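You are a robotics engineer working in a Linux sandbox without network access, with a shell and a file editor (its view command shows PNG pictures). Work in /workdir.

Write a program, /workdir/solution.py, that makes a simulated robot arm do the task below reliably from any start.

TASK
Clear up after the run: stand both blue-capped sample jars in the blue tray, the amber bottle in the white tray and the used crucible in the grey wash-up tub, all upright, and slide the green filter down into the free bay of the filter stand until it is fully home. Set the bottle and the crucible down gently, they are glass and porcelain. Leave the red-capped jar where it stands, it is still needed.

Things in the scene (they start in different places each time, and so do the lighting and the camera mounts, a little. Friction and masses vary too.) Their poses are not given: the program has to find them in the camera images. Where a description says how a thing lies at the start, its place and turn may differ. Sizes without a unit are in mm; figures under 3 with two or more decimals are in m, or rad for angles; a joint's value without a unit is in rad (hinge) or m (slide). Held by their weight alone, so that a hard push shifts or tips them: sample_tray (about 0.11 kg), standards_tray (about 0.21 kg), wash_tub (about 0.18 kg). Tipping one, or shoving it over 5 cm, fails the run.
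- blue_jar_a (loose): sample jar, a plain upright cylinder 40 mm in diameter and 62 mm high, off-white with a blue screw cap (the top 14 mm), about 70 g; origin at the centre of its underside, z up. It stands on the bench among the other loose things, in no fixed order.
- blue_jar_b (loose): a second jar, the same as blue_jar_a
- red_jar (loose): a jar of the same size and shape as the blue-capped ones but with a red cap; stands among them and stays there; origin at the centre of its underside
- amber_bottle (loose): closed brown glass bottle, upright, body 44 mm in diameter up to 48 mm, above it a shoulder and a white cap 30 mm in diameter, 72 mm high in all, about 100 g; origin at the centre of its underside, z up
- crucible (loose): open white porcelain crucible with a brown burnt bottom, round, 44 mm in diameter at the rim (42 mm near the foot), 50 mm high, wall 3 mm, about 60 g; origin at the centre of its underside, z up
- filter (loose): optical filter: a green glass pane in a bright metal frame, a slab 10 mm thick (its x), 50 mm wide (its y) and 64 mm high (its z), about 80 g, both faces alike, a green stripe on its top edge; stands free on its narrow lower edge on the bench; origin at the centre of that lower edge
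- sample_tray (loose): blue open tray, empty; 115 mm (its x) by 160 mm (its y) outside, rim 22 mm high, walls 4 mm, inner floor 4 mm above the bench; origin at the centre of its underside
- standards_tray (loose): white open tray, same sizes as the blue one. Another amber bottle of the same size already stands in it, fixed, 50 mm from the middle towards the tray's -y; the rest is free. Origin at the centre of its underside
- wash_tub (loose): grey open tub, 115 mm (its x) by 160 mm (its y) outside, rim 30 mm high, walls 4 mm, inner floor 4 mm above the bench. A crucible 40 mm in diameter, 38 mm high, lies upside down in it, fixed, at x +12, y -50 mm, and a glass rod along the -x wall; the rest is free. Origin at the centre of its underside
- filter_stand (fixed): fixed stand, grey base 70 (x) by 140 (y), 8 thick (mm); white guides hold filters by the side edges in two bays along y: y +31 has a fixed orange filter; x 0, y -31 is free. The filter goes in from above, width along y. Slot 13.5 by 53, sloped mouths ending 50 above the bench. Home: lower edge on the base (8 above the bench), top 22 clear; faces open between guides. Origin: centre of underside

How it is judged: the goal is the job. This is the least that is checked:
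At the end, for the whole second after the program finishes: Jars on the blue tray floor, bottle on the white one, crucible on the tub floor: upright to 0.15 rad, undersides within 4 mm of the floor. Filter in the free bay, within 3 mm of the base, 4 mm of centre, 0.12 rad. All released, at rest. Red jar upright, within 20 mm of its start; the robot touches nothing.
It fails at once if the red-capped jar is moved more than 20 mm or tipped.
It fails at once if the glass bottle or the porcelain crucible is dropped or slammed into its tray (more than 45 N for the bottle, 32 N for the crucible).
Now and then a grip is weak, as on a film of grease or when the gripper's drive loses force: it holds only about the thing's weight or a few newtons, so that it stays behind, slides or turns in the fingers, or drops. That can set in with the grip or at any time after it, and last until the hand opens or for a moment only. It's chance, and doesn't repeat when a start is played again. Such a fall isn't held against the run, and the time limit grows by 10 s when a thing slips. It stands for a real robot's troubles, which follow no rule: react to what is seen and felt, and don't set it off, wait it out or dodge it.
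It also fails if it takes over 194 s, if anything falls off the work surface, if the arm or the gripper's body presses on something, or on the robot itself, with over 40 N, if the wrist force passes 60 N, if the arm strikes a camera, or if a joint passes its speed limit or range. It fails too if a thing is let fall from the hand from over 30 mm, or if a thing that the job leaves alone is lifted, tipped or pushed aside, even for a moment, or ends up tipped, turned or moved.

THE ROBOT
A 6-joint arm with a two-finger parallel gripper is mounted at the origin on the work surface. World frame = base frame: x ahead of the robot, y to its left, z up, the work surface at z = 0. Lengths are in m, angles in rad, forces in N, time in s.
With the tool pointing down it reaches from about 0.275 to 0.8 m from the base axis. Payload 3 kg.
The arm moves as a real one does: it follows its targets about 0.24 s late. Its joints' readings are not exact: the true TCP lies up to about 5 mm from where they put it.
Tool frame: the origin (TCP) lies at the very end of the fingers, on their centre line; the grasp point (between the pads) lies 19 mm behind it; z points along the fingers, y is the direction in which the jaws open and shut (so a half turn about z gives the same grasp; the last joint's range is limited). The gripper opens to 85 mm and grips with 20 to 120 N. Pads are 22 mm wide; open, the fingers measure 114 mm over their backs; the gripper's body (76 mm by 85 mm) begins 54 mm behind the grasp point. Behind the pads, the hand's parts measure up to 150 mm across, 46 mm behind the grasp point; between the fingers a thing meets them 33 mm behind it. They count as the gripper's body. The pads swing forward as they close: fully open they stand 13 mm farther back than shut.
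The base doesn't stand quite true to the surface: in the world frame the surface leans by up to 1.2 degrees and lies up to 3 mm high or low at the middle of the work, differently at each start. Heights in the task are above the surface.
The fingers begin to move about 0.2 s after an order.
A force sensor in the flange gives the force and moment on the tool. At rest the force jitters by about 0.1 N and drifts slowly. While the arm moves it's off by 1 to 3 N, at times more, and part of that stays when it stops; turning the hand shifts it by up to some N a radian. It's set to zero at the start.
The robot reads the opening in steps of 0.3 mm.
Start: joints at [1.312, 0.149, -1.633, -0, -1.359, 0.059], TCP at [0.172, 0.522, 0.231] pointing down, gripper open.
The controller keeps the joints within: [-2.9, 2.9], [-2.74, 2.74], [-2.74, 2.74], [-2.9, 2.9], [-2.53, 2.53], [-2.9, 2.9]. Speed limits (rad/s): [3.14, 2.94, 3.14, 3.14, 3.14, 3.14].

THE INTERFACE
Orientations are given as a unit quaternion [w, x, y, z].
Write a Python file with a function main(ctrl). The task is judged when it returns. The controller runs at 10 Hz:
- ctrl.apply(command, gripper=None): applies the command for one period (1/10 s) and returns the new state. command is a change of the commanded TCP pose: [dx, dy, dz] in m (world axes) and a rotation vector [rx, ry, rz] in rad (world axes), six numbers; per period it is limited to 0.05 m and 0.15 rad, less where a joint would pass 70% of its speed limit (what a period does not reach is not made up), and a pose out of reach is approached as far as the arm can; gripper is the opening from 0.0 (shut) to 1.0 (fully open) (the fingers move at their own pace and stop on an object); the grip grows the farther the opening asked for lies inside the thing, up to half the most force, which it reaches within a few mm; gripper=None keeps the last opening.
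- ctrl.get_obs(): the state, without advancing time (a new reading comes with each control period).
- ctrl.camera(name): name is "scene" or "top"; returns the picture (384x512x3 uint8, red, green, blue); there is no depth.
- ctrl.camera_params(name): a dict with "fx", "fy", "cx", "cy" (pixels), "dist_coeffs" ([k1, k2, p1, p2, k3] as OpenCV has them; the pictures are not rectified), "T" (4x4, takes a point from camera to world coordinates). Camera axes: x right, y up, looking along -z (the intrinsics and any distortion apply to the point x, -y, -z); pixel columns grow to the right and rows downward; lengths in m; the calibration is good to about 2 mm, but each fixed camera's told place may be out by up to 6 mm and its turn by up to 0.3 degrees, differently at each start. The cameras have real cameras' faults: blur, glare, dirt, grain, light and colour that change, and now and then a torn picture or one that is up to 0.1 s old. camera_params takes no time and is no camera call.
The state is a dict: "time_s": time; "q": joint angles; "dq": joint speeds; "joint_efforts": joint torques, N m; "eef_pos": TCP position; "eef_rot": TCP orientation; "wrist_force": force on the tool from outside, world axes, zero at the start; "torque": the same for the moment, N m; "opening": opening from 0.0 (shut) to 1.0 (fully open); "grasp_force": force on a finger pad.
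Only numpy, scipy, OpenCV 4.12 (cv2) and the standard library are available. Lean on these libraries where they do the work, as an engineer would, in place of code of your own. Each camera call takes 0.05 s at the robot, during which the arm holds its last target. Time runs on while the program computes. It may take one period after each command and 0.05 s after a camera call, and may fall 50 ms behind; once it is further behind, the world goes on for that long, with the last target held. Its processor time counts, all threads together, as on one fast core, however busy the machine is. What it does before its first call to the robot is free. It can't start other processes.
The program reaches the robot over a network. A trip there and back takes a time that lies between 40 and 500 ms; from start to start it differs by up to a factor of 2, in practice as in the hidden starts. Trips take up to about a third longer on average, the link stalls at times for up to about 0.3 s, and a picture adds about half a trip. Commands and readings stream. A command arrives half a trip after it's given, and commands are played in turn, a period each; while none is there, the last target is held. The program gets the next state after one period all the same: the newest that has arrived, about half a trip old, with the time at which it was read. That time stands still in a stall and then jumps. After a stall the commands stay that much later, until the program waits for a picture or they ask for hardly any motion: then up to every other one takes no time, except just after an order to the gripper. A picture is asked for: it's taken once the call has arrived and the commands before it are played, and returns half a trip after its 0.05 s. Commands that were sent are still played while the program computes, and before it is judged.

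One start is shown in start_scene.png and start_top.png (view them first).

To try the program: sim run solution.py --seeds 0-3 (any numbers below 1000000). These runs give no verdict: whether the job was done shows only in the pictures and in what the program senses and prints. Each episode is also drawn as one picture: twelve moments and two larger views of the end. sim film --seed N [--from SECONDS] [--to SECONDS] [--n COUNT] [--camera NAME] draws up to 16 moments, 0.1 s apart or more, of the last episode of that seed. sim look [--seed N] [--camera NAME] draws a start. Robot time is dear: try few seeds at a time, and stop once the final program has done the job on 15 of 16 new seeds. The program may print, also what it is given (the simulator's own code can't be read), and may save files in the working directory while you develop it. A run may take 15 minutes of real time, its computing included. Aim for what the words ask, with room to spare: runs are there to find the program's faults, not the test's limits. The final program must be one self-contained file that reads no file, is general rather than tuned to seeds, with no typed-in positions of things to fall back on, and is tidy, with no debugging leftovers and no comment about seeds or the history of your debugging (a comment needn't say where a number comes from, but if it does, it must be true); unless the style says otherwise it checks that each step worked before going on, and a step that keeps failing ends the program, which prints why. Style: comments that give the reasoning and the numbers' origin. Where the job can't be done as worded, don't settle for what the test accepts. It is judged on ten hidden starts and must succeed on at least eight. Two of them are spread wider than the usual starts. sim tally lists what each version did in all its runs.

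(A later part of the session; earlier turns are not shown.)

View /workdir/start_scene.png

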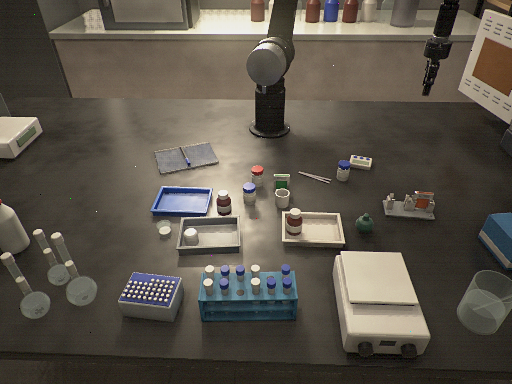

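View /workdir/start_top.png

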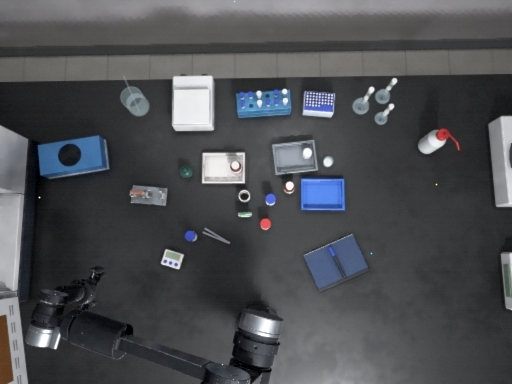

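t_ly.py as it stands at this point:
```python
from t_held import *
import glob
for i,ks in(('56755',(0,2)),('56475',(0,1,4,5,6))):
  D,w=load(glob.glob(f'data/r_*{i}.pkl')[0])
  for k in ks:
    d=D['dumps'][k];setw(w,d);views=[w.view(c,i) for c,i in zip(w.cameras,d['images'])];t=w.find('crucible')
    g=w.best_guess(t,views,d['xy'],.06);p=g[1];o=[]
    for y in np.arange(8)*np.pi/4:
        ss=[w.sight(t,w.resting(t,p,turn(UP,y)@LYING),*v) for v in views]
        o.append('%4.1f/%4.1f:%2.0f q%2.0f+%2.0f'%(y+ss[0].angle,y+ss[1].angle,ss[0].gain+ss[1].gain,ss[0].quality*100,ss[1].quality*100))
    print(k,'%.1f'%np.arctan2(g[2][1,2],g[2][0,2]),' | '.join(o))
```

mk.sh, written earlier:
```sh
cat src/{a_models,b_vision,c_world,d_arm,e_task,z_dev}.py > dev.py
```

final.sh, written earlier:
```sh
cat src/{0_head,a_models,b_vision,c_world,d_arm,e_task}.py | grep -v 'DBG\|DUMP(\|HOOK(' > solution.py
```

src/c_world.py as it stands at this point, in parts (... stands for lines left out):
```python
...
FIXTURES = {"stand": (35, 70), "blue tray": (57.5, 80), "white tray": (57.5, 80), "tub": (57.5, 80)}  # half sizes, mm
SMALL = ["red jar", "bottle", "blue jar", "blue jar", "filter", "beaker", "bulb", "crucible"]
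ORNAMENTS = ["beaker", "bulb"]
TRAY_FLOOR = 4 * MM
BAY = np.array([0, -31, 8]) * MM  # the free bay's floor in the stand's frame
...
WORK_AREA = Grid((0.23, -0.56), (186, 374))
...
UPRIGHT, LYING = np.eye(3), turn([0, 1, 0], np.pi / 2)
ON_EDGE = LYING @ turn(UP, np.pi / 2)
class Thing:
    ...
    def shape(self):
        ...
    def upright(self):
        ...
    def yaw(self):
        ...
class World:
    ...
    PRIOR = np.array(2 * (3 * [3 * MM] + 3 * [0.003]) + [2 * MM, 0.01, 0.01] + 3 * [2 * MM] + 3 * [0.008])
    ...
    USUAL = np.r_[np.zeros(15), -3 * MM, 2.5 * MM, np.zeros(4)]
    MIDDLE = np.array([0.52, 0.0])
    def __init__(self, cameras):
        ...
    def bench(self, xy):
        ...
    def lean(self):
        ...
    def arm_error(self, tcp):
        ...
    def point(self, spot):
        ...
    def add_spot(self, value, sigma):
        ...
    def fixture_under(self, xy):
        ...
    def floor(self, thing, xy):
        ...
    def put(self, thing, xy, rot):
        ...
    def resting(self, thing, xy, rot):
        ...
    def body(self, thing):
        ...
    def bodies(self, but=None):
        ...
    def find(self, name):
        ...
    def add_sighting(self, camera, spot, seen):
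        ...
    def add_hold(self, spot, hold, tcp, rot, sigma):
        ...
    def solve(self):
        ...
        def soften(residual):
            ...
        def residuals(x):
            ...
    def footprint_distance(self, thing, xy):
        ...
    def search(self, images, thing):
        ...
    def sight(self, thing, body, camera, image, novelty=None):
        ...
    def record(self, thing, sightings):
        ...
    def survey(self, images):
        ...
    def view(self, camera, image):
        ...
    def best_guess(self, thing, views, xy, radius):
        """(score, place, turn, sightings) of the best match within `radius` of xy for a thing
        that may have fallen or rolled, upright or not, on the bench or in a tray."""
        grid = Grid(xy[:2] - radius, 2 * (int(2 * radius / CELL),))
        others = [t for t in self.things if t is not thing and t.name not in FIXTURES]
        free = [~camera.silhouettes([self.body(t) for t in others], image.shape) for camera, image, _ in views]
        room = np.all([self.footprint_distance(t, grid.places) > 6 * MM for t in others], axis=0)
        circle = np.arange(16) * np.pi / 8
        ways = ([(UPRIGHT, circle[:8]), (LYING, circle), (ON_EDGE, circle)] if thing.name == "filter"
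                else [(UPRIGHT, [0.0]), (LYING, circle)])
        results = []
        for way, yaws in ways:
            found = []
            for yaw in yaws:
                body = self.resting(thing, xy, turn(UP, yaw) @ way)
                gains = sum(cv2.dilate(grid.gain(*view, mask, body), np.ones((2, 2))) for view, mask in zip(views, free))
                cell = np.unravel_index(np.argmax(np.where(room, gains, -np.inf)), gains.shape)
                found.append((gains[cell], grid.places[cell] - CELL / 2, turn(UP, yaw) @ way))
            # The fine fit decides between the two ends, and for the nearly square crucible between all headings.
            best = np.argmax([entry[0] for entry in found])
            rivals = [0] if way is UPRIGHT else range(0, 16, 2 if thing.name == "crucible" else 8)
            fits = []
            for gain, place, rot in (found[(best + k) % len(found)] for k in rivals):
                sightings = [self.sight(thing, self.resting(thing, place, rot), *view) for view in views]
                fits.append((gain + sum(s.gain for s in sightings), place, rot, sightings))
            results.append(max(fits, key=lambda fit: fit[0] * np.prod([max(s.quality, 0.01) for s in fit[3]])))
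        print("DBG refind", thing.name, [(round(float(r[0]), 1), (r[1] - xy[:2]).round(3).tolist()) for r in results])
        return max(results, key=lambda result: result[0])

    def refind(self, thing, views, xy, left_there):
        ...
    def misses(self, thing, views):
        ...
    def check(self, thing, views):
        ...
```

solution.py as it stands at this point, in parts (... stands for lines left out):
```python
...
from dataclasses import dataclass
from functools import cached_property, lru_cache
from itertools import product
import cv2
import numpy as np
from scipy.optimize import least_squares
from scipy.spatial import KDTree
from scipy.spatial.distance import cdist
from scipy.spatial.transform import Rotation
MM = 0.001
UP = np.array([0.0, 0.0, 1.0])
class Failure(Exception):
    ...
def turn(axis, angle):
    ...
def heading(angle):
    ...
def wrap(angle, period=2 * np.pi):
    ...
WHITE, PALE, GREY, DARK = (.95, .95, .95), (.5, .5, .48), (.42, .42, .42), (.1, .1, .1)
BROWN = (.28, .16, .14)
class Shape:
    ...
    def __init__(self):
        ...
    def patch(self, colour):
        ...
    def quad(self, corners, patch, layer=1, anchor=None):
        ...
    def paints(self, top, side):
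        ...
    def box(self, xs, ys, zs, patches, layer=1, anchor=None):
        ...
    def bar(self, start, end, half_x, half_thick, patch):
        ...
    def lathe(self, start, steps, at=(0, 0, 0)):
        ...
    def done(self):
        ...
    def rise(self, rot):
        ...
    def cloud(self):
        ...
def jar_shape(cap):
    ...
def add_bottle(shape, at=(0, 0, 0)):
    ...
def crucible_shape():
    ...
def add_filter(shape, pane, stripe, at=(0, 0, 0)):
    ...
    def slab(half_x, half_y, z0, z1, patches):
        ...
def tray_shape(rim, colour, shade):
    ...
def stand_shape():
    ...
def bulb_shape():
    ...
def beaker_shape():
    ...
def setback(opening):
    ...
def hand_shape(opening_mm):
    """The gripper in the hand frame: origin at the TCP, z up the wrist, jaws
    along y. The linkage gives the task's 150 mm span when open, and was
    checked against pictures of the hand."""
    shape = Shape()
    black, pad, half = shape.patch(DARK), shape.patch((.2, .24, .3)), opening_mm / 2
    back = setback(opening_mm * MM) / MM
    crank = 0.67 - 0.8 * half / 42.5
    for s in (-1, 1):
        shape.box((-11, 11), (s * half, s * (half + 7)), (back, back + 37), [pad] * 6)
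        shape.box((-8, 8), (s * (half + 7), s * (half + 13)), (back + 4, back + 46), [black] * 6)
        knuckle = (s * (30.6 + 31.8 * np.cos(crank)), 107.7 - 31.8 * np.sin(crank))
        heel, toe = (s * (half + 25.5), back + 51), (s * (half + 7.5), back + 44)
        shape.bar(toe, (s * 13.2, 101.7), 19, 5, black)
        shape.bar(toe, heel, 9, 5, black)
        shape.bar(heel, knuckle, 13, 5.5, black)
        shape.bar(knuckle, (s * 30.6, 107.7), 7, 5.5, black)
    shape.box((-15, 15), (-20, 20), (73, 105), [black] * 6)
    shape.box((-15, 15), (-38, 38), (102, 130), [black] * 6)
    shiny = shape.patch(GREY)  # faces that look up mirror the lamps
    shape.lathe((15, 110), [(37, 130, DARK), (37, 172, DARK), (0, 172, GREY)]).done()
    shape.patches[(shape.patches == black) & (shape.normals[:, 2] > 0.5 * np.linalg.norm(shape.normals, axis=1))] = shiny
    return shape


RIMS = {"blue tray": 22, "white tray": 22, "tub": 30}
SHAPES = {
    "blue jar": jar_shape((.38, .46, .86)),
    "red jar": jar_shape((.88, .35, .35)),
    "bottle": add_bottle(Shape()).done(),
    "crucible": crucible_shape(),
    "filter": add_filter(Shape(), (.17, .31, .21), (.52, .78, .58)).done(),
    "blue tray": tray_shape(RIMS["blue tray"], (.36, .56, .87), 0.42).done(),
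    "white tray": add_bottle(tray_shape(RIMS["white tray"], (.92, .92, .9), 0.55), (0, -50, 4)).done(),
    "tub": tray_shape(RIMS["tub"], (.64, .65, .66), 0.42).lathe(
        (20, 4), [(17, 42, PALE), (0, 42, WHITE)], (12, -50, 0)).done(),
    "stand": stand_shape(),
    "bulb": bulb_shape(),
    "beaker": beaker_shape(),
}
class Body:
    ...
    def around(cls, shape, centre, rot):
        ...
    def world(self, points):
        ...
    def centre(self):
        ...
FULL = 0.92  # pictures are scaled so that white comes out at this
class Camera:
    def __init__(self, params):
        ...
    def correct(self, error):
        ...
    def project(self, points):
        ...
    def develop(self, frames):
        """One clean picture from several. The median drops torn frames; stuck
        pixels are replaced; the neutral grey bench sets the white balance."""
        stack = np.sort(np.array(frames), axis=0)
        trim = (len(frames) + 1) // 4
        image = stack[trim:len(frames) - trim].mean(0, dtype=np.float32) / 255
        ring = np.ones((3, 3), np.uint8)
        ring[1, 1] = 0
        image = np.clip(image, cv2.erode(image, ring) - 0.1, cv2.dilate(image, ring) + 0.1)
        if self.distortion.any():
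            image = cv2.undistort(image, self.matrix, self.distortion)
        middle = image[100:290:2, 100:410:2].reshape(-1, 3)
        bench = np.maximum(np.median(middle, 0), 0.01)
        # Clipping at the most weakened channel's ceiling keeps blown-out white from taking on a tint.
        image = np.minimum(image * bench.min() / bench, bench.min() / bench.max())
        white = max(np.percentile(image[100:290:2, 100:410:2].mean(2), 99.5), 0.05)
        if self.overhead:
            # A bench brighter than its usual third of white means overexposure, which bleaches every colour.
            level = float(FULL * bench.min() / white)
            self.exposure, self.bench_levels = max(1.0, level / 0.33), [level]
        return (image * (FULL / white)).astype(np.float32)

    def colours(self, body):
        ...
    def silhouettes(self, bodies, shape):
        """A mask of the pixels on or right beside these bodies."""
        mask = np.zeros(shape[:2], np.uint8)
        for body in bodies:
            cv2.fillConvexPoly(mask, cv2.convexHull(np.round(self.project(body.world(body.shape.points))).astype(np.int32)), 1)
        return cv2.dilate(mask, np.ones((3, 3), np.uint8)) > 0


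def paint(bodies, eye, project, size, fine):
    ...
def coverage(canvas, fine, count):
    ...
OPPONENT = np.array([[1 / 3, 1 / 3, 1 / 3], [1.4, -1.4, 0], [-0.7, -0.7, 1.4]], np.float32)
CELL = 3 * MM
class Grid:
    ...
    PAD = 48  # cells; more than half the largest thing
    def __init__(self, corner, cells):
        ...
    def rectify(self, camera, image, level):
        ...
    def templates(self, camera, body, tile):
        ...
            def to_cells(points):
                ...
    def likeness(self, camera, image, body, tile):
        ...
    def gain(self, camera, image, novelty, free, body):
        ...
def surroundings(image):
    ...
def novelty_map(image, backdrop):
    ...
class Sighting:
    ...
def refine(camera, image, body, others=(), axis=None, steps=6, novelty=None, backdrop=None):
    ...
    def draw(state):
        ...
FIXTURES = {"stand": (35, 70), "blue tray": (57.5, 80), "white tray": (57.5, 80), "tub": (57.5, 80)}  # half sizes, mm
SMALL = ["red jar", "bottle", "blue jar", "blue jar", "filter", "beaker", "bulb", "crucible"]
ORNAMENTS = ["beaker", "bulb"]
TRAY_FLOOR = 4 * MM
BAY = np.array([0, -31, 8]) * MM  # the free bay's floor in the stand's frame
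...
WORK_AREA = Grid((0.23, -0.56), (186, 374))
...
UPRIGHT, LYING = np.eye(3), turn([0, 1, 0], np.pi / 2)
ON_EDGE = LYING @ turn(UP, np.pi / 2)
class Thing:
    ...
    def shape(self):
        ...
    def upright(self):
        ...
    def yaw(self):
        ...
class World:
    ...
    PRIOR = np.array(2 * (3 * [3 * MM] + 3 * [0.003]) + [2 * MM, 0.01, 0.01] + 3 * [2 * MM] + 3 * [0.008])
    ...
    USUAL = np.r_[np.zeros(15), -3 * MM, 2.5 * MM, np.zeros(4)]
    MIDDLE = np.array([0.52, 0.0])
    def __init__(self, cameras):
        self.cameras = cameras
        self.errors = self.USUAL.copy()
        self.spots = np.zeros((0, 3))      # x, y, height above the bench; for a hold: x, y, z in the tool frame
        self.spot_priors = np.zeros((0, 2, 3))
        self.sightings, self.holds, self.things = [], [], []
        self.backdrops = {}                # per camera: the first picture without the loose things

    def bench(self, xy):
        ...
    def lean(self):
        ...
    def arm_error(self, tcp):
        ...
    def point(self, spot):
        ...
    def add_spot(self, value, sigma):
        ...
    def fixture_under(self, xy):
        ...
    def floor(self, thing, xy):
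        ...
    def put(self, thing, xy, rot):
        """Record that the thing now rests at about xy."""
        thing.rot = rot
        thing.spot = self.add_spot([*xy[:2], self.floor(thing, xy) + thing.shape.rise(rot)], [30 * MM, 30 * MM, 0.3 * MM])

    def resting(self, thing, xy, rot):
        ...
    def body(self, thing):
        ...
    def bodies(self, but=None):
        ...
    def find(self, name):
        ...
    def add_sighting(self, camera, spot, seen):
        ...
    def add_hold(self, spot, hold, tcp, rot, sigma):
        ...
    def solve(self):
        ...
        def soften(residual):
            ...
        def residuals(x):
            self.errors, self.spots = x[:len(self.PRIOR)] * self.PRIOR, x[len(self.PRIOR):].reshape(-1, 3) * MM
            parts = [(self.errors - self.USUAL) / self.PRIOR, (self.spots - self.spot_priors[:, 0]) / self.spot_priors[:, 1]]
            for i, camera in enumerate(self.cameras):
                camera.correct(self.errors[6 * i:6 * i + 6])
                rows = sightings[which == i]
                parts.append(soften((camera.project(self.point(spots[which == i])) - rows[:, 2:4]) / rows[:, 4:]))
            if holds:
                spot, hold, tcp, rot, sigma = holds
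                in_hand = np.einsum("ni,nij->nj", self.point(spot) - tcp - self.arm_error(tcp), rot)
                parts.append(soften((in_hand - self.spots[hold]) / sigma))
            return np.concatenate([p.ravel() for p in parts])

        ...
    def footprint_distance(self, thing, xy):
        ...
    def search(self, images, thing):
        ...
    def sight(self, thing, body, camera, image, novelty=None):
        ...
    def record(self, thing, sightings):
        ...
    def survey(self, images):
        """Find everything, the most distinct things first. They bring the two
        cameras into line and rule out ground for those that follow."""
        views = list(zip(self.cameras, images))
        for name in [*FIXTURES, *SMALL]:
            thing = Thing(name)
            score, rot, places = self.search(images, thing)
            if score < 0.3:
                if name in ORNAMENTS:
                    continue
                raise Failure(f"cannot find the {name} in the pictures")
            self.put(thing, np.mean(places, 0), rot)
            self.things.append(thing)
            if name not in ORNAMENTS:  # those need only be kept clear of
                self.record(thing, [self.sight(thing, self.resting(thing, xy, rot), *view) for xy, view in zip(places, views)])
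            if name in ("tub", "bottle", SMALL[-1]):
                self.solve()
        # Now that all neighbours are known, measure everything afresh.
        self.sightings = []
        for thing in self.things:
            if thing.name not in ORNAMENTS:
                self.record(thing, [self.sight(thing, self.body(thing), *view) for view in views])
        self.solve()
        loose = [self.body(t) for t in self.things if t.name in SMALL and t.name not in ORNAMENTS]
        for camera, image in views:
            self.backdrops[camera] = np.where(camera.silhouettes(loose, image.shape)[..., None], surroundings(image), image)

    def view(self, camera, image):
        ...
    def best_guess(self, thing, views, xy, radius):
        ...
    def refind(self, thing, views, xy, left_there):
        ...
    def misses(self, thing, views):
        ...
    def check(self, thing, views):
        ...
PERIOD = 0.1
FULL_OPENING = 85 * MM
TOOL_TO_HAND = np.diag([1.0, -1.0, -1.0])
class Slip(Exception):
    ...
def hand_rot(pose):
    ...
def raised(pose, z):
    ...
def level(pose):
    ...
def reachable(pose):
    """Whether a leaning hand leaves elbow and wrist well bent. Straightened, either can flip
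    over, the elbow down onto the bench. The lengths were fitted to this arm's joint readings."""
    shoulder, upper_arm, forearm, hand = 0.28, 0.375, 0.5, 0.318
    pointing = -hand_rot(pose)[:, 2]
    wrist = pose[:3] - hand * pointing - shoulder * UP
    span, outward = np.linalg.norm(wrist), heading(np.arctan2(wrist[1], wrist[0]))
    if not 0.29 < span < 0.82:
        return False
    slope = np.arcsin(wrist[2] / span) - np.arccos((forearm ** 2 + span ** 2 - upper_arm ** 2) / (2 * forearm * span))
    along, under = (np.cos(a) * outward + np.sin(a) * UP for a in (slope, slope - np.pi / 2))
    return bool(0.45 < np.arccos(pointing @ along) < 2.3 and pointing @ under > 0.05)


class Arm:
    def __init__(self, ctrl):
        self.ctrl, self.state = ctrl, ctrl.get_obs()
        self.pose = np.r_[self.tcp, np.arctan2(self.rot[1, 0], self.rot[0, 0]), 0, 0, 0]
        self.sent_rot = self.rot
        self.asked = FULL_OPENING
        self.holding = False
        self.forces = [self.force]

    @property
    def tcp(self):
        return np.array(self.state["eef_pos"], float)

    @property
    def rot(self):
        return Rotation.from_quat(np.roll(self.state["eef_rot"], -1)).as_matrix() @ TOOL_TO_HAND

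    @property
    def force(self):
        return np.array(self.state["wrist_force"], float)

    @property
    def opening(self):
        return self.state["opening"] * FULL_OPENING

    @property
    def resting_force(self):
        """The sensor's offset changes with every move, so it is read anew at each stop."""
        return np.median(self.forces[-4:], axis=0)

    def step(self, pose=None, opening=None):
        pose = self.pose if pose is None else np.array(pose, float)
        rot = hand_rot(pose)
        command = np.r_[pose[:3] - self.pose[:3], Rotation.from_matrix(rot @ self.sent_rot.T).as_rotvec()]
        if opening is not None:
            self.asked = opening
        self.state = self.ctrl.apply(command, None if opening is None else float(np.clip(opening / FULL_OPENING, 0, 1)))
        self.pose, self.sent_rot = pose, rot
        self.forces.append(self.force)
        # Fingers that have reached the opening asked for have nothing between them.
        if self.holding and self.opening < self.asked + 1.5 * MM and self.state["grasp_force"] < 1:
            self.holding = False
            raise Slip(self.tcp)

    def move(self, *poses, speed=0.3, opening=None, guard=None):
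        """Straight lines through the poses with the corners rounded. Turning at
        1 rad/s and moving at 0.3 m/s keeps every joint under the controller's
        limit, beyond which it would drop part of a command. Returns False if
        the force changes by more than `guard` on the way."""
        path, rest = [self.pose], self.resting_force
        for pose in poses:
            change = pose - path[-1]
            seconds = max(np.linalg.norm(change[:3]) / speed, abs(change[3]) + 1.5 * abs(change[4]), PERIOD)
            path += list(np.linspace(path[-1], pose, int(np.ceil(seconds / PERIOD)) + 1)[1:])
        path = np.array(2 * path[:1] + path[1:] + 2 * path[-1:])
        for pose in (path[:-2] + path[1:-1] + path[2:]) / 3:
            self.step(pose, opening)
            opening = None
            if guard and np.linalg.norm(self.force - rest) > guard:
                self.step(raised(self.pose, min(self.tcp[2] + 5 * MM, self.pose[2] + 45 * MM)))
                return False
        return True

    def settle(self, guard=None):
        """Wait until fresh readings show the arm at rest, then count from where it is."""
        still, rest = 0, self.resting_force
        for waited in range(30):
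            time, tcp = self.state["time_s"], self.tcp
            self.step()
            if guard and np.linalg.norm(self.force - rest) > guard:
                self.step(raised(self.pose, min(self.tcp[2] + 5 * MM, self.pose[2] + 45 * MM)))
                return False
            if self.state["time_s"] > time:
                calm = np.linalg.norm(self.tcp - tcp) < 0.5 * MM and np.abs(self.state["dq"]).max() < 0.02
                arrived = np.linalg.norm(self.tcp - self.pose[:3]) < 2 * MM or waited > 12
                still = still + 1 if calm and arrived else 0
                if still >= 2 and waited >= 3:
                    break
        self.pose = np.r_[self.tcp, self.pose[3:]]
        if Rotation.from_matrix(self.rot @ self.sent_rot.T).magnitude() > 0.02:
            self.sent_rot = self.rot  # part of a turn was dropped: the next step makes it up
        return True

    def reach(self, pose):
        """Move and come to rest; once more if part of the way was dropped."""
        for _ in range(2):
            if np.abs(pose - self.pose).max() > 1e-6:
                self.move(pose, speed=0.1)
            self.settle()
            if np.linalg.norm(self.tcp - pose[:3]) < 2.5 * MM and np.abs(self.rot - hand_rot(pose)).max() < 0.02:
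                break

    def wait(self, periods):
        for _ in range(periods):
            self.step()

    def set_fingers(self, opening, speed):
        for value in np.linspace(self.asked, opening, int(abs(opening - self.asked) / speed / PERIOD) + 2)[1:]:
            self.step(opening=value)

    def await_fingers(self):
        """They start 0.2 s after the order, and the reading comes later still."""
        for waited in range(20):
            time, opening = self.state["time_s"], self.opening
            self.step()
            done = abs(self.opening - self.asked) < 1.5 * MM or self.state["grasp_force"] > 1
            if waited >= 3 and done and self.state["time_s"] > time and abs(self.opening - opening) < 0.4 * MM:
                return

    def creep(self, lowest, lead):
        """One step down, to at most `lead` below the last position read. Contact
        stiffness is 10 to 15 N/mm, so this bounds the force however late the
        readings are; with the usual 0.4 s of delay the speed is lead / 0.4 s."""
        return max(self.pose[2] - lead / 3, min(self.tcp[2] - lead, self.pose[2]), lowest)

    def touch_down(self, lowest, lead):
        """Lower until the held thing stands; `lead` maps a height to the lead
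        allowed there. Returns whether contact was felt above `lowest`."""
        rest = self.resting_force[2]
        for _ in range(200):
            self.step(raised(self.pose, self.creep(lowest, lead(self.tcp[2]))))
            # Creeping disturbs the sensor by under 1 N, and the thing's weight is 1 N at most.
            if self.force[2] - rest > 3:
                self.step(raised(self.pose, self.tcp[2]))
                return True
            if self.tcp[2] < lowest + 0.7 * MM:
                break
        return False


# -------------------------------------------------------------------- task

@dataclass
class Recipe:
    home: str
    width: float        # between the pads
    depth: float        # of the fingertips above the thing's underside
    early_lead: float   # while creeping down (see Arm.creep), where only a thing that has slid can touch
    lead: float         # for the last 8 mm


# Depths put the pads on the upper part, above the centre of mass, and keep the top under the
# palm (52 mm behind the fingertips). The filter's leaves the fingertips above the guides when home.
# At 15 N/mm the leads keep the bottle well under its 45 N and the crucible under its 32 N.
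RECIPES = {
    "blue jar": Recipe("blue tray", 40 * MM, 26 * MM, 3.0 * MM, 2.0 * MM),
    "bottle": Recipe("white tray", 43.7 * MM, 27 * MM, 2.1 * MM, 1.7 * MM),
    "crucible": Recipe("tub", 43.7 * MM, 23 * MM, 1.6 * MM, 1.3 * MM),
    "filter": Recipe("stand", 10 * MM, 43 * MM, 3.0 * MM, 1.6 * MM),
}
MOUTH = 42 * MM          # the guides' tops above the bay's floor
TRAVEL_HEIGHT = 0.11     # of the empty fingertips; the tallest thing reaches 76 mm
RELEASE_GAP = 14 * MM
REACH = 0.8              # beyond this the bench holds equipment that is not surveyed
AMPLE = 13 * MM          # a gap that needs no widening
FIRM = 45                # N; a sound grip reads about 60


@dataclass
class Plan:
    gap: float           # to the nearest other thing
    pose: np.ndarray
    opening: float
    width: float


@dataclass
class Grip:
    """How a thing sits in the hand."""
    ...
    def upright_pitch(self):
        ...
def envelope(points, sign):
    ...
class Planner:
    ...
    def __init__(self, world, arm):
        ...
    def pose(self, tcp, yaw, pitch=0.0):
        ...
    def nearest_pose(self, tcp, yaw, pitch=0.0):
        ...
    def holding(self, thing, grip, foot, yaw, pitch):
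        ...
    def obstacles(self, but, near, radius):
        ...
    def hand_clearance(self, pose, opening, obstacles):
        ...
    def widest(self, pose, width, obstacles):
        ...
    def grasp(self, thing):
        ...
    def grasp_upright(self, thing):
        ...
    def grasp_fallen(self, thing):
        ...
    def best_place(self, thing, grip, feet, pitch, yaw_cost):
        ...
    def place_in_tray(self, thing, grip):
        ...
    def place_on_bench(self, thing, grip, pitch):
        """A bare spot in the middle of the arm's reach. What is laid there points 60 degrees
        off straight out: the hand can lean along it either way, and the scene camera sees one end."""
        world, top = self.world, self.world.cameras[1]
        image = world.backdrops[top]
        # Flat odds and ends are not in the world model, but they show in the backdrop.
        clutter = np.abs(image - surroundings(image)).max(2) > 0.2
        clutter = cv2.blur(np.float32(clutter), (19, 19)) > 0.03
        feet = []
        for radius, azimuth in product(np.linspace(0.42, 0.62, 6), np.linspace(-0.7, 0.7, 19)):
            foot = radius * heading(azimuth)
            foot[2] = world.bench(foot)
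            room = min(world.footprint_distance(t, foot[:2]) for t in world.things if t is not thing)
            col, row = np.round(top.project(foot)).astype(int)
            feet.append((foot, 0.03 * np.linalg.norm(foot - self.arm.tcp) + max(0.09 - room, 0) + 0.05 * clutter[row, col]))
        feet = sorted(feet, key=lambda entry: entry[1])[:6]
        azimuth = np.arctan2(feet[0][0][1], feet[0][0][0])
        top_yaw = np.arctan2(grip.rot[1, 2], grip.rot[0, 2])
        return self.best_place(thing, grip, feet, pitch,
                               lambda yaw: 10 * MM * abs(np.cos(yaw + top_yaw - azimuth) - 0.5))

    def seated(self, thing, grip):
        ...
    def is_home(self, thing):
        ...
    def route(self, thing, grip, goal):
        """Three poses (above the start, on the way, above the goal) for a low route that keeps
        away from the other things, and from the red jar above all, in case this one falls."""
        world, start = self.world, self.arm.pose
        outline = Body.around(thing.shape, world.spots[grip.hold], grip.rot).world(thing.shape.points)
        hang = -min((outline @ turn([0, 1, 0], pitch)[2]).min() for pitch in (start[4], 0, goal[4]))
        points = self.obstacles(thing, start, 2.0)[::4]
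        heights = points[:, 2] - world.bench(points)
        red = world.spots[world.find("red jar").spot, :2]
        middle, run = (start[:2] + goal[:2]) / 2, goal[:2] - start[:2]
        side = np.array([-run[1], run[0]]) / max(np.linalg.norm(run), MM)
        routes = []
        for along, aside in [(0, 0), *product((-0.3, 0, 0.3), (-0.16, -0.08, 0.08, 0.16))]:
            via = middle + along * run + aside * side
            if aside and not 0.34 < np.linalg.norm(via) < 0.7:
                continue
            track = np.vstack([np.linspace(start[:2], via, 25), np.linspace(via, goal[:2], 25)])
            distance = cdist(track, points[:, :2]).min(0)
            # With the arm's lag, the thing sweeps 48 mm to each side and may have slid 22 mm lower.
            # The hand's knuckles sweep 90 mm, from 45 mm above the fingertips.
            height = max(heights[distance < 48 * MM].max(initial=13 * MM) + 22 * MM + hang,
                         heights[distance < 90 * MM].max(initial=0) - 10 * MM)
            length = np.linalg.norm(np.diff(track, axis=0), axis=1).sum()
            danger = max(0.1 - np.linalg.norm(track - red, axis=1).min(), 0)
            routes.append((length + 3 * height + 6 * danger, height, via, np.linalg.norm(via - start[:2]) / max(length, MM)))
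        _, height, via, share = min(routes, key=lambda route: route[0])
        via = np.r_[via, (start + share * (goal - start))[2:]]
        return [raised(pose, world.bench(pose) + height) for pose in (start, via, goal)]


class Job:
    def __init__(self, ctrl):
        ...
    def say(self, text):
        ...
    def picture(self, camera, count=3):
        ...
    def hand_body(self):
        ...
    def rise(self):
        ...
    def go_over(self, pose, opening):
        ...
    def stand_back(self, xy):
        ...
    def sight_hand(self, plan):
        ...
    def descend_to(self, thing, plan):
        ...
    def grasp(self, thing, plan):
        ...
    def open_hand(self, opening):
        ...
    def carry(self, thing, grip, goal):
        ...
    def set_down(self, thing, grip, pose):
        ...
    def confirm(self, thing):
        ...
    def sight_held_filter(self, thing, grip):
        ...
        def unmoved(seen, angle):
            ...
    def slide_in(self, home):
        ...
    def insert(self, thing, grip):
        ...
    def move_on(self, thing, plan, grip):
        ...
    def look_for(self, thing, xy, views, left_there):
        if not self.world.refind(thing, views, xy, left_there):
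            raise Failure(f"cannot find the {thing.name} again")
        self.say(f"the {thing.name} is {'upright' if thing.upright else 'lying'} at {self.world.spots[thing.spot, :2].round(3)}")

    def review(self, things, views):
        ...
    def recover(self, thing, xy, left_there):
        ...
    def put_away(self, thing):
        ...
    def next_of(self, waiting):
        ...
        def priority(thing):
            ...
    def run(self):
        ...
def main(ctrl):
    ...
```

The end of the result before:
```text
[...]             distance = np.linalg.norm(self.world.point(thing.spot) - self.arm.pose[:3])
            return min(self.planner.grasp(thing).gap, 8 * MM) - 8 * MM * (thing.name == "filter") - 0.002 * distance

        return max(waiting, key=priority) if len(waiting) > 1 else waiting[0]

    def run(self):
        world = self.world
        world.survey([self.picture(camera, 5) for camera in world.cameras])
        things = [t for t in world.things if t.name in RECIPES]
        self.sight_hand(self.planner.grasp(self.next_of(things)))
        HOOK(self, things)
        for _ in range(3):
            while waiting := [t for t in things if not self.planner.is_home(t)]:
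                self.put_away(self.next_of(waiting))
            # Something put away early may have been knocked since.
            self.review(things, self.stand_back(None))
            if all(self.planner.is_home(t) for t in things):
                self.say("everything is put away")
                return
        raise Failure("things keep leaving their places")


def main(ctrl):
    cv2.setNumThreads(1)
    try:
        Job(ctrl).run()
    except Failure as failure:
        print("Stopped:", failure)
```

```bash
cd /workdir; python3 - <<'E'
p='src/c_world.py';s=open(p).read()
old="results.append(max(fits, key=lambda fit: fit[0] * np.prod([max(s.quality, 0.01) for s in fit[3]])))"
new="""results.append(max(fits, key=lambda fit: sum(s.gain for s in fit[3])
                               * np.prod([max(s.quality, 0.01) for s in fit[3]])))"""
import shutil;shutil.copy(p,'/tmp/c_world.bak')
assert old in s;open(p,'w').write(s.replace(old,new))
E
export OMP_NUM_THREADS=1; python3 t_ly.py | grep -v DBG; python3 t_det.py | head -24; ls; ls data | head -80
```

```text
0 2.4 -0.2/ 0.4:22 q57+53 |  0.7/ 0.4:18 q43+50 |  2.0/ 2.0:23 q85+66 |  2.0/ 2.0:23 q86+66 |  3.0/ 3.1:22 q58+47 |  3.5/ 3.8:20 q52+48 |  5.1/ 5.1:22 q80+62 |  5.1/ 5.1:23 q84+61
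2 1.2 -0.1/-0.3:35 q64+62 |  1.2/ 1.2:44 q93+96 |  1.2/ 1.2:44 q93+96 |  1.9/ 2.7:36 q66+71 |  2.8/ 2.8:36 q69+67 |  4.4/ 4.3:44 q90+95 |  4.5/ 4.3:44 q91+95 |  5.0/ 5.9:37 q72+67
0 1.6 -0.0/-0.1:23 q70+71 |  1.4/ 1.4:26 q87+84 |  1.5/ 1.5:27 q88+93 |  1.6/ 2.3:22 q80+57 |  3.2/ 3.0:23 q70+71 |  4.6/ 4.4:25 q86+75 |  4.6/ 4.6:27 q88+90 |  4.8/ 5.3:22 q83+58
1 1.6 -0.0/-0.1:26 q67+73 |  1.4/ 1.4:30 q86+85 |  1.4/ 1.4:31 q88+95 |  1.6/ 2.4:25 q79+60 |  3.2/ 3.0:26 q68+73 |  4.6/ 4.5:29 q85+82 |  4.6/ 4.6:31 q86+92 |  4.8/ 5.4:26 q82+59
4 1.6  0.0/-0.1:23 q69+72 |  1.4/ 1.2:24 q85+69 |  1.4/ 1.5:27 q88+92 |  1.6/ 2.4:22 q82+54 |  3.2/ 3.0:23 q68+72 |  4.6/ 4.2:24 q85+63 |  4.6/ 4.7:27 q87+89 |  4.8/ 5.1:23 q85+61
5 3.1  0.1/ 0.2:26 q87+92 |  0.2/ 0.3:26 q86+90 |  1.4/ 1.8:21 q75+75 |  2.4/ 2.2:20 q74+64 |  3.3/ 3.3:27 q90+95 |  3.3/ 3.4:26 q90+93 |  4.5/ 4.9:21 q75+74 |  5.5/ 5.4:20 q74+64
6 0.8  0.6/ 0.1:22 q80+50 |  0.8/ 0.9:28 q90+95 |  1.2/ 1.0:24 q75+78 |  2.5/ 2.4:23 q67+82 |  3.9/ 3.2:23 q83+53 |  4.0/ 4.0:27 q89+93 |  4.0/ 4.1:26 q86+80 |  5.5/ 5.5:23 q67+82
2 sta 67/42 blu 80/37 whi 63/43 tub 74/46 red 82/21 bot 86/47 blu 80/69 blu 69/26 fil 76/53 bea 86/55 bul 59/30 cru 77/43 t10.4 rms 0.23 max 0.49 filt
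6 sta 64/35 blu 66/22 whi 65/42 tub 70/46 red 84/25 bot 79/35 blu 87/73 blu 73/28 fil 75/50 bea 69/49 bul 49/33 cru 71/32 t10.7 rms 0.17 max 0.37 blue
0 sta 76/38 blu 82/30 whi 71/42 tub 74/36 red 87/27 bot 81/34 blu 85/83 blu 83/23 fil 68/46 bea 85/54 bul 49/34 cru 82/29 t10.9 rms 0.13 max 0.26 whit
4 sta 65/38 blu 68/19 whi 78/42 tub 76/27 red 82/26 bot 78/43 blu 85/72 blu 72/37 fil 76/60 bea 83/53 bul 66/31 cru 76/31 t10.9 rms 0.19 max 0.42 whit
3 sta 72/39 blu 82/24 whi 71/43 tub 72/41 red 72/30 bot 76/42 blu 78/76 blu 76/31 fil 72/49 bea 85/57 bul 60/30 cru 77/31 t10.5 rms 0.22 max 0.60 whit
7 sta 70/34 blu 78/20 whi 75/45 tub 72/43 red 79/28 bot 75/37 blu 78/67 blu 67/30 fil 70/50 bea 82/53 bul 51/37 cru 63/41 t10.6 rms 0.33 max 0.90 whit
5 sta 69/34 blu 80/31 whi 73/42 tub 73/44 red 74/28 bot 79/46 blu 71/58 blu 58/31 fil 78/46 bea 88/54 bul 60/32 cru 57/41 t10.5 rms 0.17 max 0.34 blue
1 sta 64/33 blu 75/29 whi 73/35 tub 52/35 red 75/28 bot 78/41 blu 86/62 blu 62/34 fil 69/51 bea 83/57 bul 49/32 cru 78/32 t10.8 rms 0.26 max 0.71 stan
8 sta 74/38 blu 80/17 whi 64/36 tub 64/45 red 85/40 bot 85/37 blu 82/69 blu 69/29 fil 72/50 bea 80/51 bul 59/36 cru 55/36 t10.3 rms 0.28 max 0.79 blue
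10 sta 68/35 blu 82/39 whi 76/41 tub 74/44 red 78/30 bot 71/42 blu 63/60 blu 60/32 fil 62/43 bea 84/55 bul 50/34 cru 57/35 t10.4 rms 0.30 max 0.82 filt
12 sta 73/41 blu 83/26 whi 74/41 tub 72/30 red 86/26 bot 79/45 blu 84/82 blu 82/35 fil 64/42 bea 85/56 bul 48/37 cru 76/29 t10.5 rms 0.28 max 0.84 whit
14 sta 68/36 blu 76/32 whi 78/43 tub 73/47 red 85/23 bot 81/50 blu 85/81 blu 81/26 fil 75/49 bea 84/54 bul 53/31 cru 79/31 t10.4 rms 0.16 max 0.31 blue
9 sta 76/38 blu 44/41 whi 74/46 tub 79/35 red 80/32 bot 69/46 blu 84/68 blu 68/40 fil 76/45 bea 84/46 bul 59/40 cru 70/44 t11.0 rms 0.23 max 0.66 blue
15 sta 64/35 blu 81/28 whi 79/42 tub 73/40 red 86/27 bot 74/35 blu 85/81 blu 81/29 fil 71/52 bea 82/54 bul 61/33 cru 74/30 t10.2 rms 0.24 max 0.76 blue
13 sta 62/38 blu 72/29 whi 74/42 tub 74/42 red 86/25 bot 79/37 blu 82/77 blu 77/29 fil 71/47 bea 85/56 bul 53/33 cru 77/29 t10.4 rms 0.20 max 0.55 blue
11 sta 73/35 blu 61/36 whi 68/34 tub 67/35 red 71/27 bot 62/48 blu 76/50 blu 50/40 fil 71/42 bea 78/52 bul 50/33 cru 50/35 t10.7 rms 0.59 max 2.33 blue
20 sta 66/35 blu 85/35 whi 64/38 tub 73/46 red 84/26 bot 80/40 blu 70/67 blu 67/33 fil 69/42 bea 85/56 bul 53/35 cru 71/30 t10.2 rms 0.17 max 0.41 stan
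18 sta 54/38 blu 69/25 whi 74/49 tub 74/38 red 64/25 bot 70/50 blu 81/76 blu 76/39 fil 67/48 bea 81/53 bul 48/31 cru 73/43 t10.6 rms 0.48 max 1.75 blue
16 sta 56/33 blu 78/20 whi 78/47 tub 68/27 red 80/24 bot 71/36 blu 82/81 blu 81/36 fil 70/48 bea 83/54 bul 43/25 cru 54/25 t10.8 rms 0.24 max 0.55 filt
22 sta 67/38 blu 63/31 whi 74/41 tub 69/41 red 88/24 bot 76/38 blu 85/83 blu 83/24 fil 75/46 bea 58/49 bul 56/33 cru 74/31 t10.8 rms 0.28 max 0.74 blue
17 sta 59/40 blu 71/20 whi 66/44 tub 71/42 red 83/26 bot 76/35 blu 60/58 blu 58/33 fil 77/47 bea 69/54 bul 53/36 cru 78/39 t10.3 rms 0.21 max 0.56 blue
21 sta 73/32 blu 79/21 whi 74/35 tub 50/33 red 60/31 bot 71/46 blu 73/73 blu 73/33 fil 75/51 bea 85/52 bul 49/28 cru 64/32 t10.8 rms 0.29 max 0.68 whit
19 sta 65/35 blu 78/21 whi 68/35 tub 62/43 red 72/23 bot 73/39 blu 74/61 blu 61/34 fil 62/41 bea 79/55 bul 46/24 cru 65/34 t10.6 rms 0.20 max 0.57 whit
23 sta 69/40 blu 70/28 whi 72/43 tub 70/47 red 84/27 bot 80/46 blu 85/64 blu 64/32 fil 69/43 bea 83/54 bul 59/32 cru 57/34 t10.8 rms 0.20 max 0.51 tub
data
dev.py
drop.py
exp.py
final.sh
flt.sh
grab.py
lg.py
mk.sh
mont.py
pics
show.py
solution.py
src
start_scene.png
start_top.png
t_col.py
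t_det.py
t_det2.py
t_hand.py
t_held.py
t_ly.py
t_pres.py
tip.py
vd.py
vend.py
vf.py
z.py
exp.txt
g_1799212926913.pkl
g_1799212927003.pkl
g_1799212960665.pkl
g_1799212961250.pkl
g_1799212961259.pkl
g_1799212961468.pkl
g_1799212965520.pkl
g_1799212966138.pkl
g_1799212966502.pkl
g_1799212966538.pkl
g_1799212970854.pkl
g_1799212971168.pkl
g_1799212971205.pkl
g_1799212972021.pkl
g_1799212976118.pkl
g_1799212976141.pkl
g_1799212976403.pkl
g_1799212976715.pkl
g_1799212980618.pkl
g_1799212980914.pkl
g_1799212980932.pkl
g_1799212981259.pkl
g_1799212984367.pkl
g_1799212984454.pkl
hand.pkl
o1.txt
o2.txt
o3.txt
r_214001_52477.pkl
r_214001_56577.pkl
r_214112_44521.pkl
r_214112_62379.pkl
r_214113_10088.pkl
r_214113_29516.pkl
r_214438_17857.pkl
r_214489_42893.pkl
r_214574_58237.pkl
r_214708_10625.pkl
r_214708_4350.pkl
r_214708_53450.pkl
r_214708_56612.pkl
r_214791_2681.pkl
r_214797_57779.pkl
r_214799_43138.pkl
r_214800_31110.pkl
r_215319_1771.pkl
r_215319_32425.pkl
r_215319_32665.pkl
r_215319_9271.pkl
r_215393_52920.pkl
r_215394_28048.pkl
r_215407_20346.pkl
r_215419_27533.pkl
r_215585_2059.pkl
r_215585_28775.pkl
r_215619_62448.pkl
r_215771_56755.pkl
r_216035_56475.pkl
Exception ignored on flushing sys.stdout:
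BrokenPipeError: [Errno 32] Broken pipe
```

```bash
cd /workdir; export OMP_NUM_THREADS=1; cp src/c_world.py /tmp/c_new.py; cp /tmp/c_world.bak src/c_world.py; python3 t_ly.py | grep -v DBG | cut -c1-8; cp /tmp/c_new.py src/c_world.py; cat src/z_tip.py
```

```text
0 2.4 -0
2 1.2 -0
0 1.6 -0
1 1.6 -0
4 1.6  0
5 3.1  0
6 -2.4  
def HOOK(job, things):
    """development only: lay things down so that the recovery can be tried"""
    w, arm, pl = job.world, job.arm, job.planner
    for name, where in TIP:
        t = next(x for x in things if x.name == name and x.upright and not pl.is_home(x))
        try:
            g = job.grasp(t, pl.grasp(t))
            if g is None: continue
            pose = pl.place_in_tray(t, g) if where == 'tray' else pl.place_on_bench(t, g, 0.0)
            foot = pose[:3].copy(); foot[2] = w.bench(foot) + w.floor(t, foot)
            if where == 'tray': foot = w.body(w.find(RECIPES[name].home)).world(np.array([0, .02, .004]))
            yaw = np.arctan2(foot[1], foot[0]) + YAW
            pose = pl.holding(t, g, foot + UP * .004, yaw, 0.0 if name == 'filter' else 0.85)
            if name == 'filter':
                pose[6] += 0.3 * np.sin(yaw); pose[5] += 0.3 * np.cos(yaw)
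            job.carry(t, g, raised(pose, pose[2] + .02)); arm.reach(pose); job.open_hand(.07); job.rise()
            p = arm.pose.copy(); p[5:] = 0; arm.move(p, speed=.1) if name != 'filter' else [arm.step(arm.pose + (p - arm.pose) / k) for k in (4, 3, 2, 1)]
        except Slip: job.open_hand(.07)
        xy = arm.tcp; job.look_for(t, xy, job.stand_back(xy), False)
    things[:] = [t for t in things if not t.upright]
```

```bash
cd /workdir; python3 - <<'E'
def rep(p,*pairs):
    p='src/'+p;s=open(p).read()
    for a,b in pairs:
        assert s.count(a)==1,(p,a,s.count(a));s=s.replace(a,b)
    open(p,'w').write(s)
rep('a_models.py',
("    shape.patches[(shape.patches == black) & (shape.normals[:, 2] > 0.5 * np.linalg.norm(shape.normals, axis=1))] = shiny\n",
 "    upward = shape.normals[:, 2] > 0.5 * np.linalg.norm(shape.normals, axis=1)\n    shape.patches[(shape.patches == black) & upward] = shiny\n"))
rep('b_vision.py',
('''The median drops torn frames; stuck
        pixels are replaced; the neutral grey bench sets the white balance."""''','''A trimmed mean drops torn frames; stuck
        pixels are replaced; the neutral grey bench sets the white balance."""'''),
("            cv2.fillConvexPoly(mask, cv2.convexHull(np.round(self.project(body.world(body.shape.points))).astype(np.int32)), 1)\n",
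 "            pixels = np.round(self.project(body.world(body.shape.points))).astype(np.int32)\n            cv2.fillConvexPoly(mask, cv2.convexHull(pixels), 1)\n"))
rep('c_world.py',
("in the tool frame","in the hand frame"),
("        thing.spot = self.add_spot([*xy[:2], self.floor(thing, xy) + thing.shape.rise(rot)], [30 * MM, 30 * MM, 0.3 * MM])\n",
 "        height = self.floor(thing, xy) + thing.shape.rise(rot)\n        thing.spot = self.add_spot([*xy[:2], height], [30 * MM, 30 * MM, 0.3 * MM])\n"),
("parts = [(self.errors - self.USUAL) / self.PRIOR, (self.spots","parts = [(self.errors - self.USUAL) / self.PRIOR,\n                     (self.spots"),
("self.record(thing, [self.sight(thing, self.resting(thing, xy, rot), *view) for xy, view in zip(places, views)])",
 "self.record(thing, [self.sight(thing, self.resting(thing, xy, rot), *view)\n                                    for xy, view in zip(places, views)])"),
("            self.backdrops[camera] = np.where(camera.silhouettes(loose, image.shape)[..., None], surroundings(image), image)\n",
 "            covered = camera.silhouettes(loose, image.shape)[..., None]\n            self.backdrops[camera] = np.where(covered, surroundings(image), image)\n"))
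rep('e_task.py',
("            feet.append((foot, 0.03 * np.linalg.norm(foot - self.arm.tcp) + max(0.09 - room, 0) + 0.05 * clutter[row, col]))\n",
 "            cost = 0.03 * np.linalg.norm(foot - self.arm.tcp) + max(0.09 - room, 0) + 0.05 * clutter[row, col]\n            feet.append((foot, cost))\n"),
("            routes.append((length + 3 * height + 6 * danger, height, via, np.linalg.norm(via - start[:2]) / max(length, MM)))\n",
 "            share = np.linalg.norm(via - start[:2]) / max(length, MM)\n            routes.append((length + 3 * height + 6 * danger, height, via, share))\n"),
('''        self.say(f"the {thing.name} is {'upright' if thing.upright else 'lying'} at {self.world.spots[thing.spot, :2].round(3)}")\n''',
 '''        x, y, _ = self.world.spots[thing.spot]\n        self.say(f"the {thing.name} is {'upright' if thing.upright else 'lying'} at x {x:.3f}, y {y:.3f}")\n'''))
E
bash mk.sh; bash final.sh; python3 -m py_compile solution.py; awk 'length>120{print FILENAME":"FNR": "$0}' solution.py; python3 -m pyflakes solution.py; wc solution.py; grep -n -i 'seed\|debug\|DBG' solution.py
(cat dev.py src/z_tip.py; echo "TIP=[('crucible','bench')];YAW=1.8") > tip.py; sim run tip.py --seeds 21-21 > data/o.txt; cat data/o.txt | cut -c1-200
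```

```text
solution.py:787:                 gains = sum(cv2.dilate(grid.gain(*view, mask, body), np.ones((2, 2))) for view, mask in zip(views, free))
solution.py:1424:             start = Body.around(thing.shape, hand.pos + swing @ (centre - hand.pos) - UP * slid, swing @ hand.rot @ grip.rot)
 1574 10092 81608 solution.py
seed 21: ran (95.52 s, 7.7 s of it while the program computed)
  peaks (forces smoothed over 0.04 s; joint_speed as a share of its limit): {'wrist_N': 22.41, 'joint_speed': 0.4}
  printed:
    id 216385_33573
      10.8 s  DBG hand [ 0.39 -0.09] q 0.57
      18.2 s  DBG grip 42.1 mm 61 N peak 14
    DBG refind crucible [(47.3, [0.005, 0.034]), (65.3, [0.002, 0.032])]
      29.1 s  the crucible is lying at x 0.447, y -0.118
      29.1 s  DBG yaw 1.45
      29.1 s  DBG plan crucible gap 13 pose [ 0.45 -0.12  0.01  1.45  0.  ] w 0.0437
      43.5 s  DBG grip 41.4 mm 60 N peak 5
      52.7 s  DBG touch True 0.4 mm grip 41.4 62
      53.3 s  DBG peak 23
    DBG refind crucible [(49.9, [0.002, 0.004]), (62.1, [-0.005, 0.001])]
      57.1 s  the crucible is lying at x 0.438, y -0.140
      57.1 s  DBG yaw 0.69
    DBG check blue jar [0.2 0.2] [0.055, 0.193]
      57.1 s  DBG plan crucible gap 13 pose [ 0.44 -0.15  0.01  0.69  0.79] w 0.0437
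      71.8 s  DBG grip 42.1 mm 60 N peak 6
      85.7 s  DBG touch True 0.7 mm grip 42.1 61
      86.3 s  DBG peak 7
    DBG check crucible [1.2] [0.011]
      89.1 s  the crucible is put away
    DBG check crucible [0.  0.1] [0.017, 0.043]
      93.1 s  everything is put away
seed 21 drawn, picture: /workdir/pics/film_58_21.png
1 run
```

View /workdir/pics/film_58_21.png

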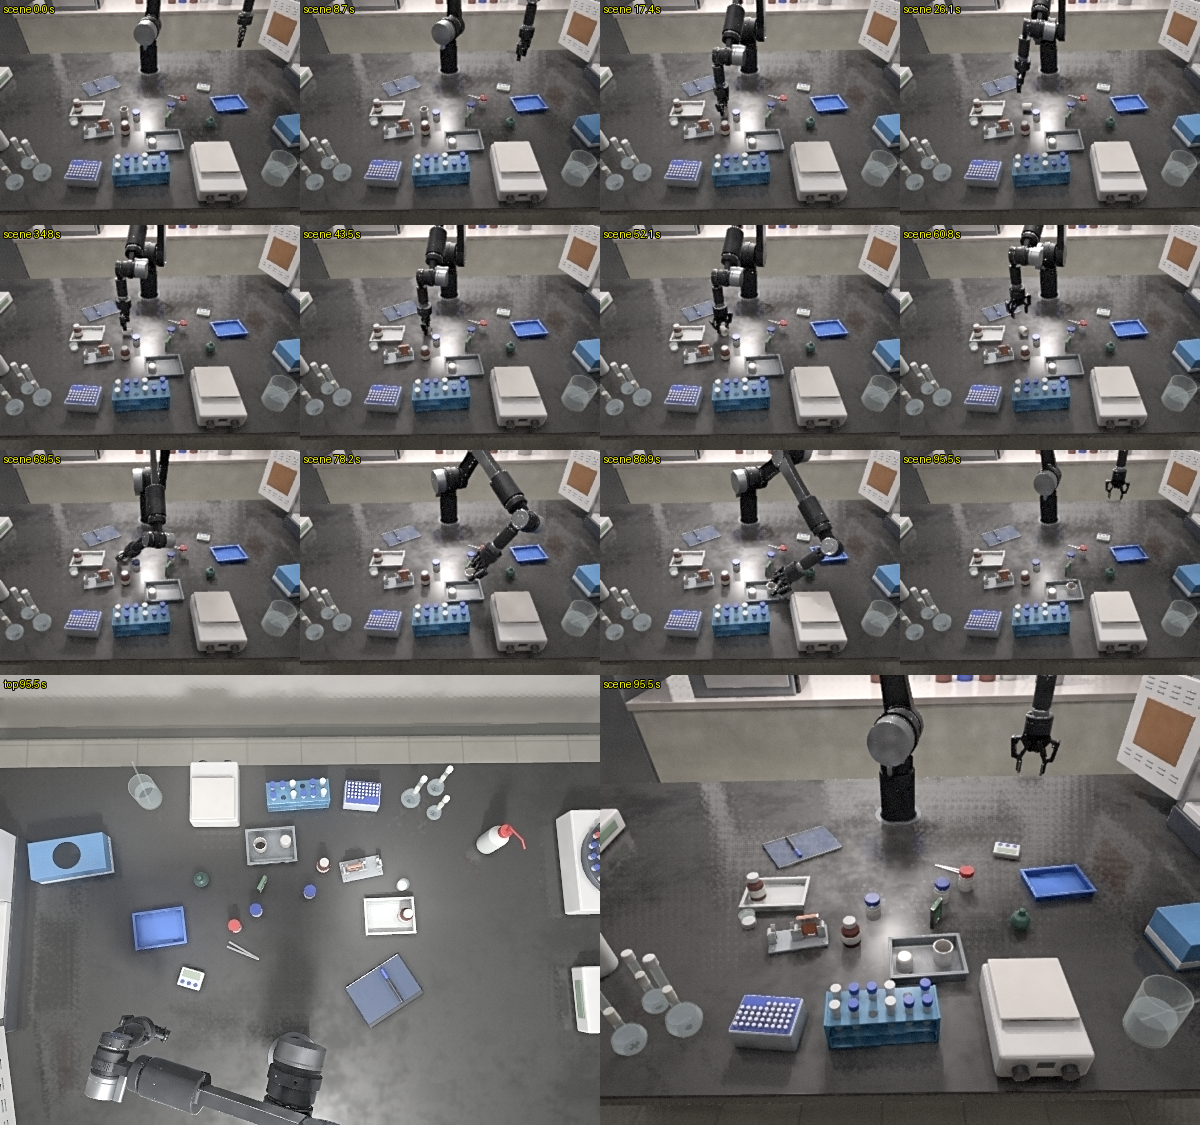

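```bash
cd /workdir; python3 - <<'E'
def rep(p,*pairs):
    p='src/'+p;s=open(p).read()
    for a,b in pairs:
        assert s.count(a)==1,(p,a,s.count(a));s=s.replace(a,b)
    open(p,'w').write(s)
rep('c_world.py',("np.ones((2, 2))) for view, mask in zip(views, free))","np.ones((2, 2)))\n                            for view, mask in zip(views, free))"))
rep('e_task.py',("            start = Body.around(thing.shape, hand.pos + swing @ (centre - hand.pos) - UP * slid, swing @ hand.rot @ grip.rot)\n",
"            place = hand.pos + swing @ (centre - hand.pos) - UP * slid\n            start = Body.around(thing.shape, place, swing @ hand.rot @ grip.rot)\n"))
E
echo >> src/e_task.py; sed -i -e :a -e '/^\n*$/{$d;N;ba' -e '}' src/e_task.py
bash mk.sh; bash final.sh; python3 -m py_compile solution.py; awk 'length>120' solution.py; tail -c 100 solution.py | od -c | tail -3
python3 - <<'E'
import ast,re
s=open('/workdir/solution.py').read();t=ast.parse(s)
for f in ast.walk(t):
    if isinstance(f,ast.FunctionDef):
        st={n.id for n in ast.walk(f) if isinstance(n,ast.Name) and isinstance(n.ctx,ast.Store)}|{a.arg for a in f.args.args}
        ld={n.id for n in ast.walk(f) if isinstance(n,ast.Name) and isinstance(n.ctx,ast.Load)}
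        if st-ld-{'_','self'}: print(f.name,st-ld-{'_','self'})
from collections import Counter
c=Counter(re.findall(r'[A-Za-z_]\w+',s))
for f in ast.walk(t):
    n=getattr(f,'name',None) or (f.id if isinstance(f,ast.Name) else f.attr if isinstance(f,ast.Attribute) and isinstance(f.ctx,ast.Store) else None)
    if n and c[n]==1 and not isinstance(f,ast.Name): print('once',n)
E
sim run solution.py --seeds 100-103
```

```text
0000120   S   t   o   p   p   e   d   :   "   ,       f   a   i   l   u
0000140   r   e   )  \n
0000144
once main
once numpy
seed 100: ran (129.7 s, 6.47 s of it while the program computed)
  peaks (forces smoothed over 0.04 s; joint_speed as a share of its limit): {'wrist_N': 19.4, 'joint_speed': 0.4}
  printed:
      31.4 s  the crucible is put away
      49.6 s  the blue jar is put away
      70.2 s  the blue jar is put away
      78.8 s  poor grip on the bottle: 43 mm, 25 N
      97.0 s  the bottle is put away
     123.3 s  the filter is put away
     126.6 s  everything is put away
seed 101: ran (123.01 s, 6.47 s of it while the program computed)
  peaks (forces smoothed over 0.04 s; joint_speed as a share of its limit): {'wrist_N': 25.38, 'joint_speed': 0.37}
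  printed:
      30.6 s  the bottle is put away
      37.7 s  poor grip on the blue jar: 39 mm, 25 N
      52.4 s  the blue jar is put away
      70.6 s  the blue jar is put away
      89.8 s  the crucible is put away
     116.8 s  the filter is put away
     120.2 s  everything is put away
seed 102: ran (130.62 s, 6.57 s of it while the program computed)
  peaks (forces smoothed over 0.04 s; joint_speed as a share of its limit): {'wrist_N': 16.74, 'joint_speed': 0.3}
  printed:
      30.5 s  the blue jar is put away
      38.2 s  poor grip on the bottle: 43 mm, 10 N
      59.0 s  the bottle is put away
      77.3 s  the blue jar is put away
      97.1 s  the crucible is put away
     123.7 s  the filter is put away
     127.6 s  everything is put away
seed 103: ran (125.65 s, 6.62 s of it while the program computed)
  peaks (forces smoothed over 0.04 s; joint_speed as a share of its limit): {'wrist_N': 16.11, 'joint_speed': 0.39}
  printed:
      31.9 s  the bottle is put away
      54.6 s  the crucible is put away
      75.3 s  the blue jar is put away
      95.5 s  the blue jar is put away
     119.4 s  the filter is put away
     123.1 s  everything is put away
seed 100 drawn, picture: /workdir/pics/film_62_100.png
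seed 101 drawn, picture: /workdir/pics/film_62_101.png
seed 102 drawn, picture: /workdir/pics/film_62_102.png
seed 103 drawn, picture: /workdir/pics/film_62_103.png
4 run
```

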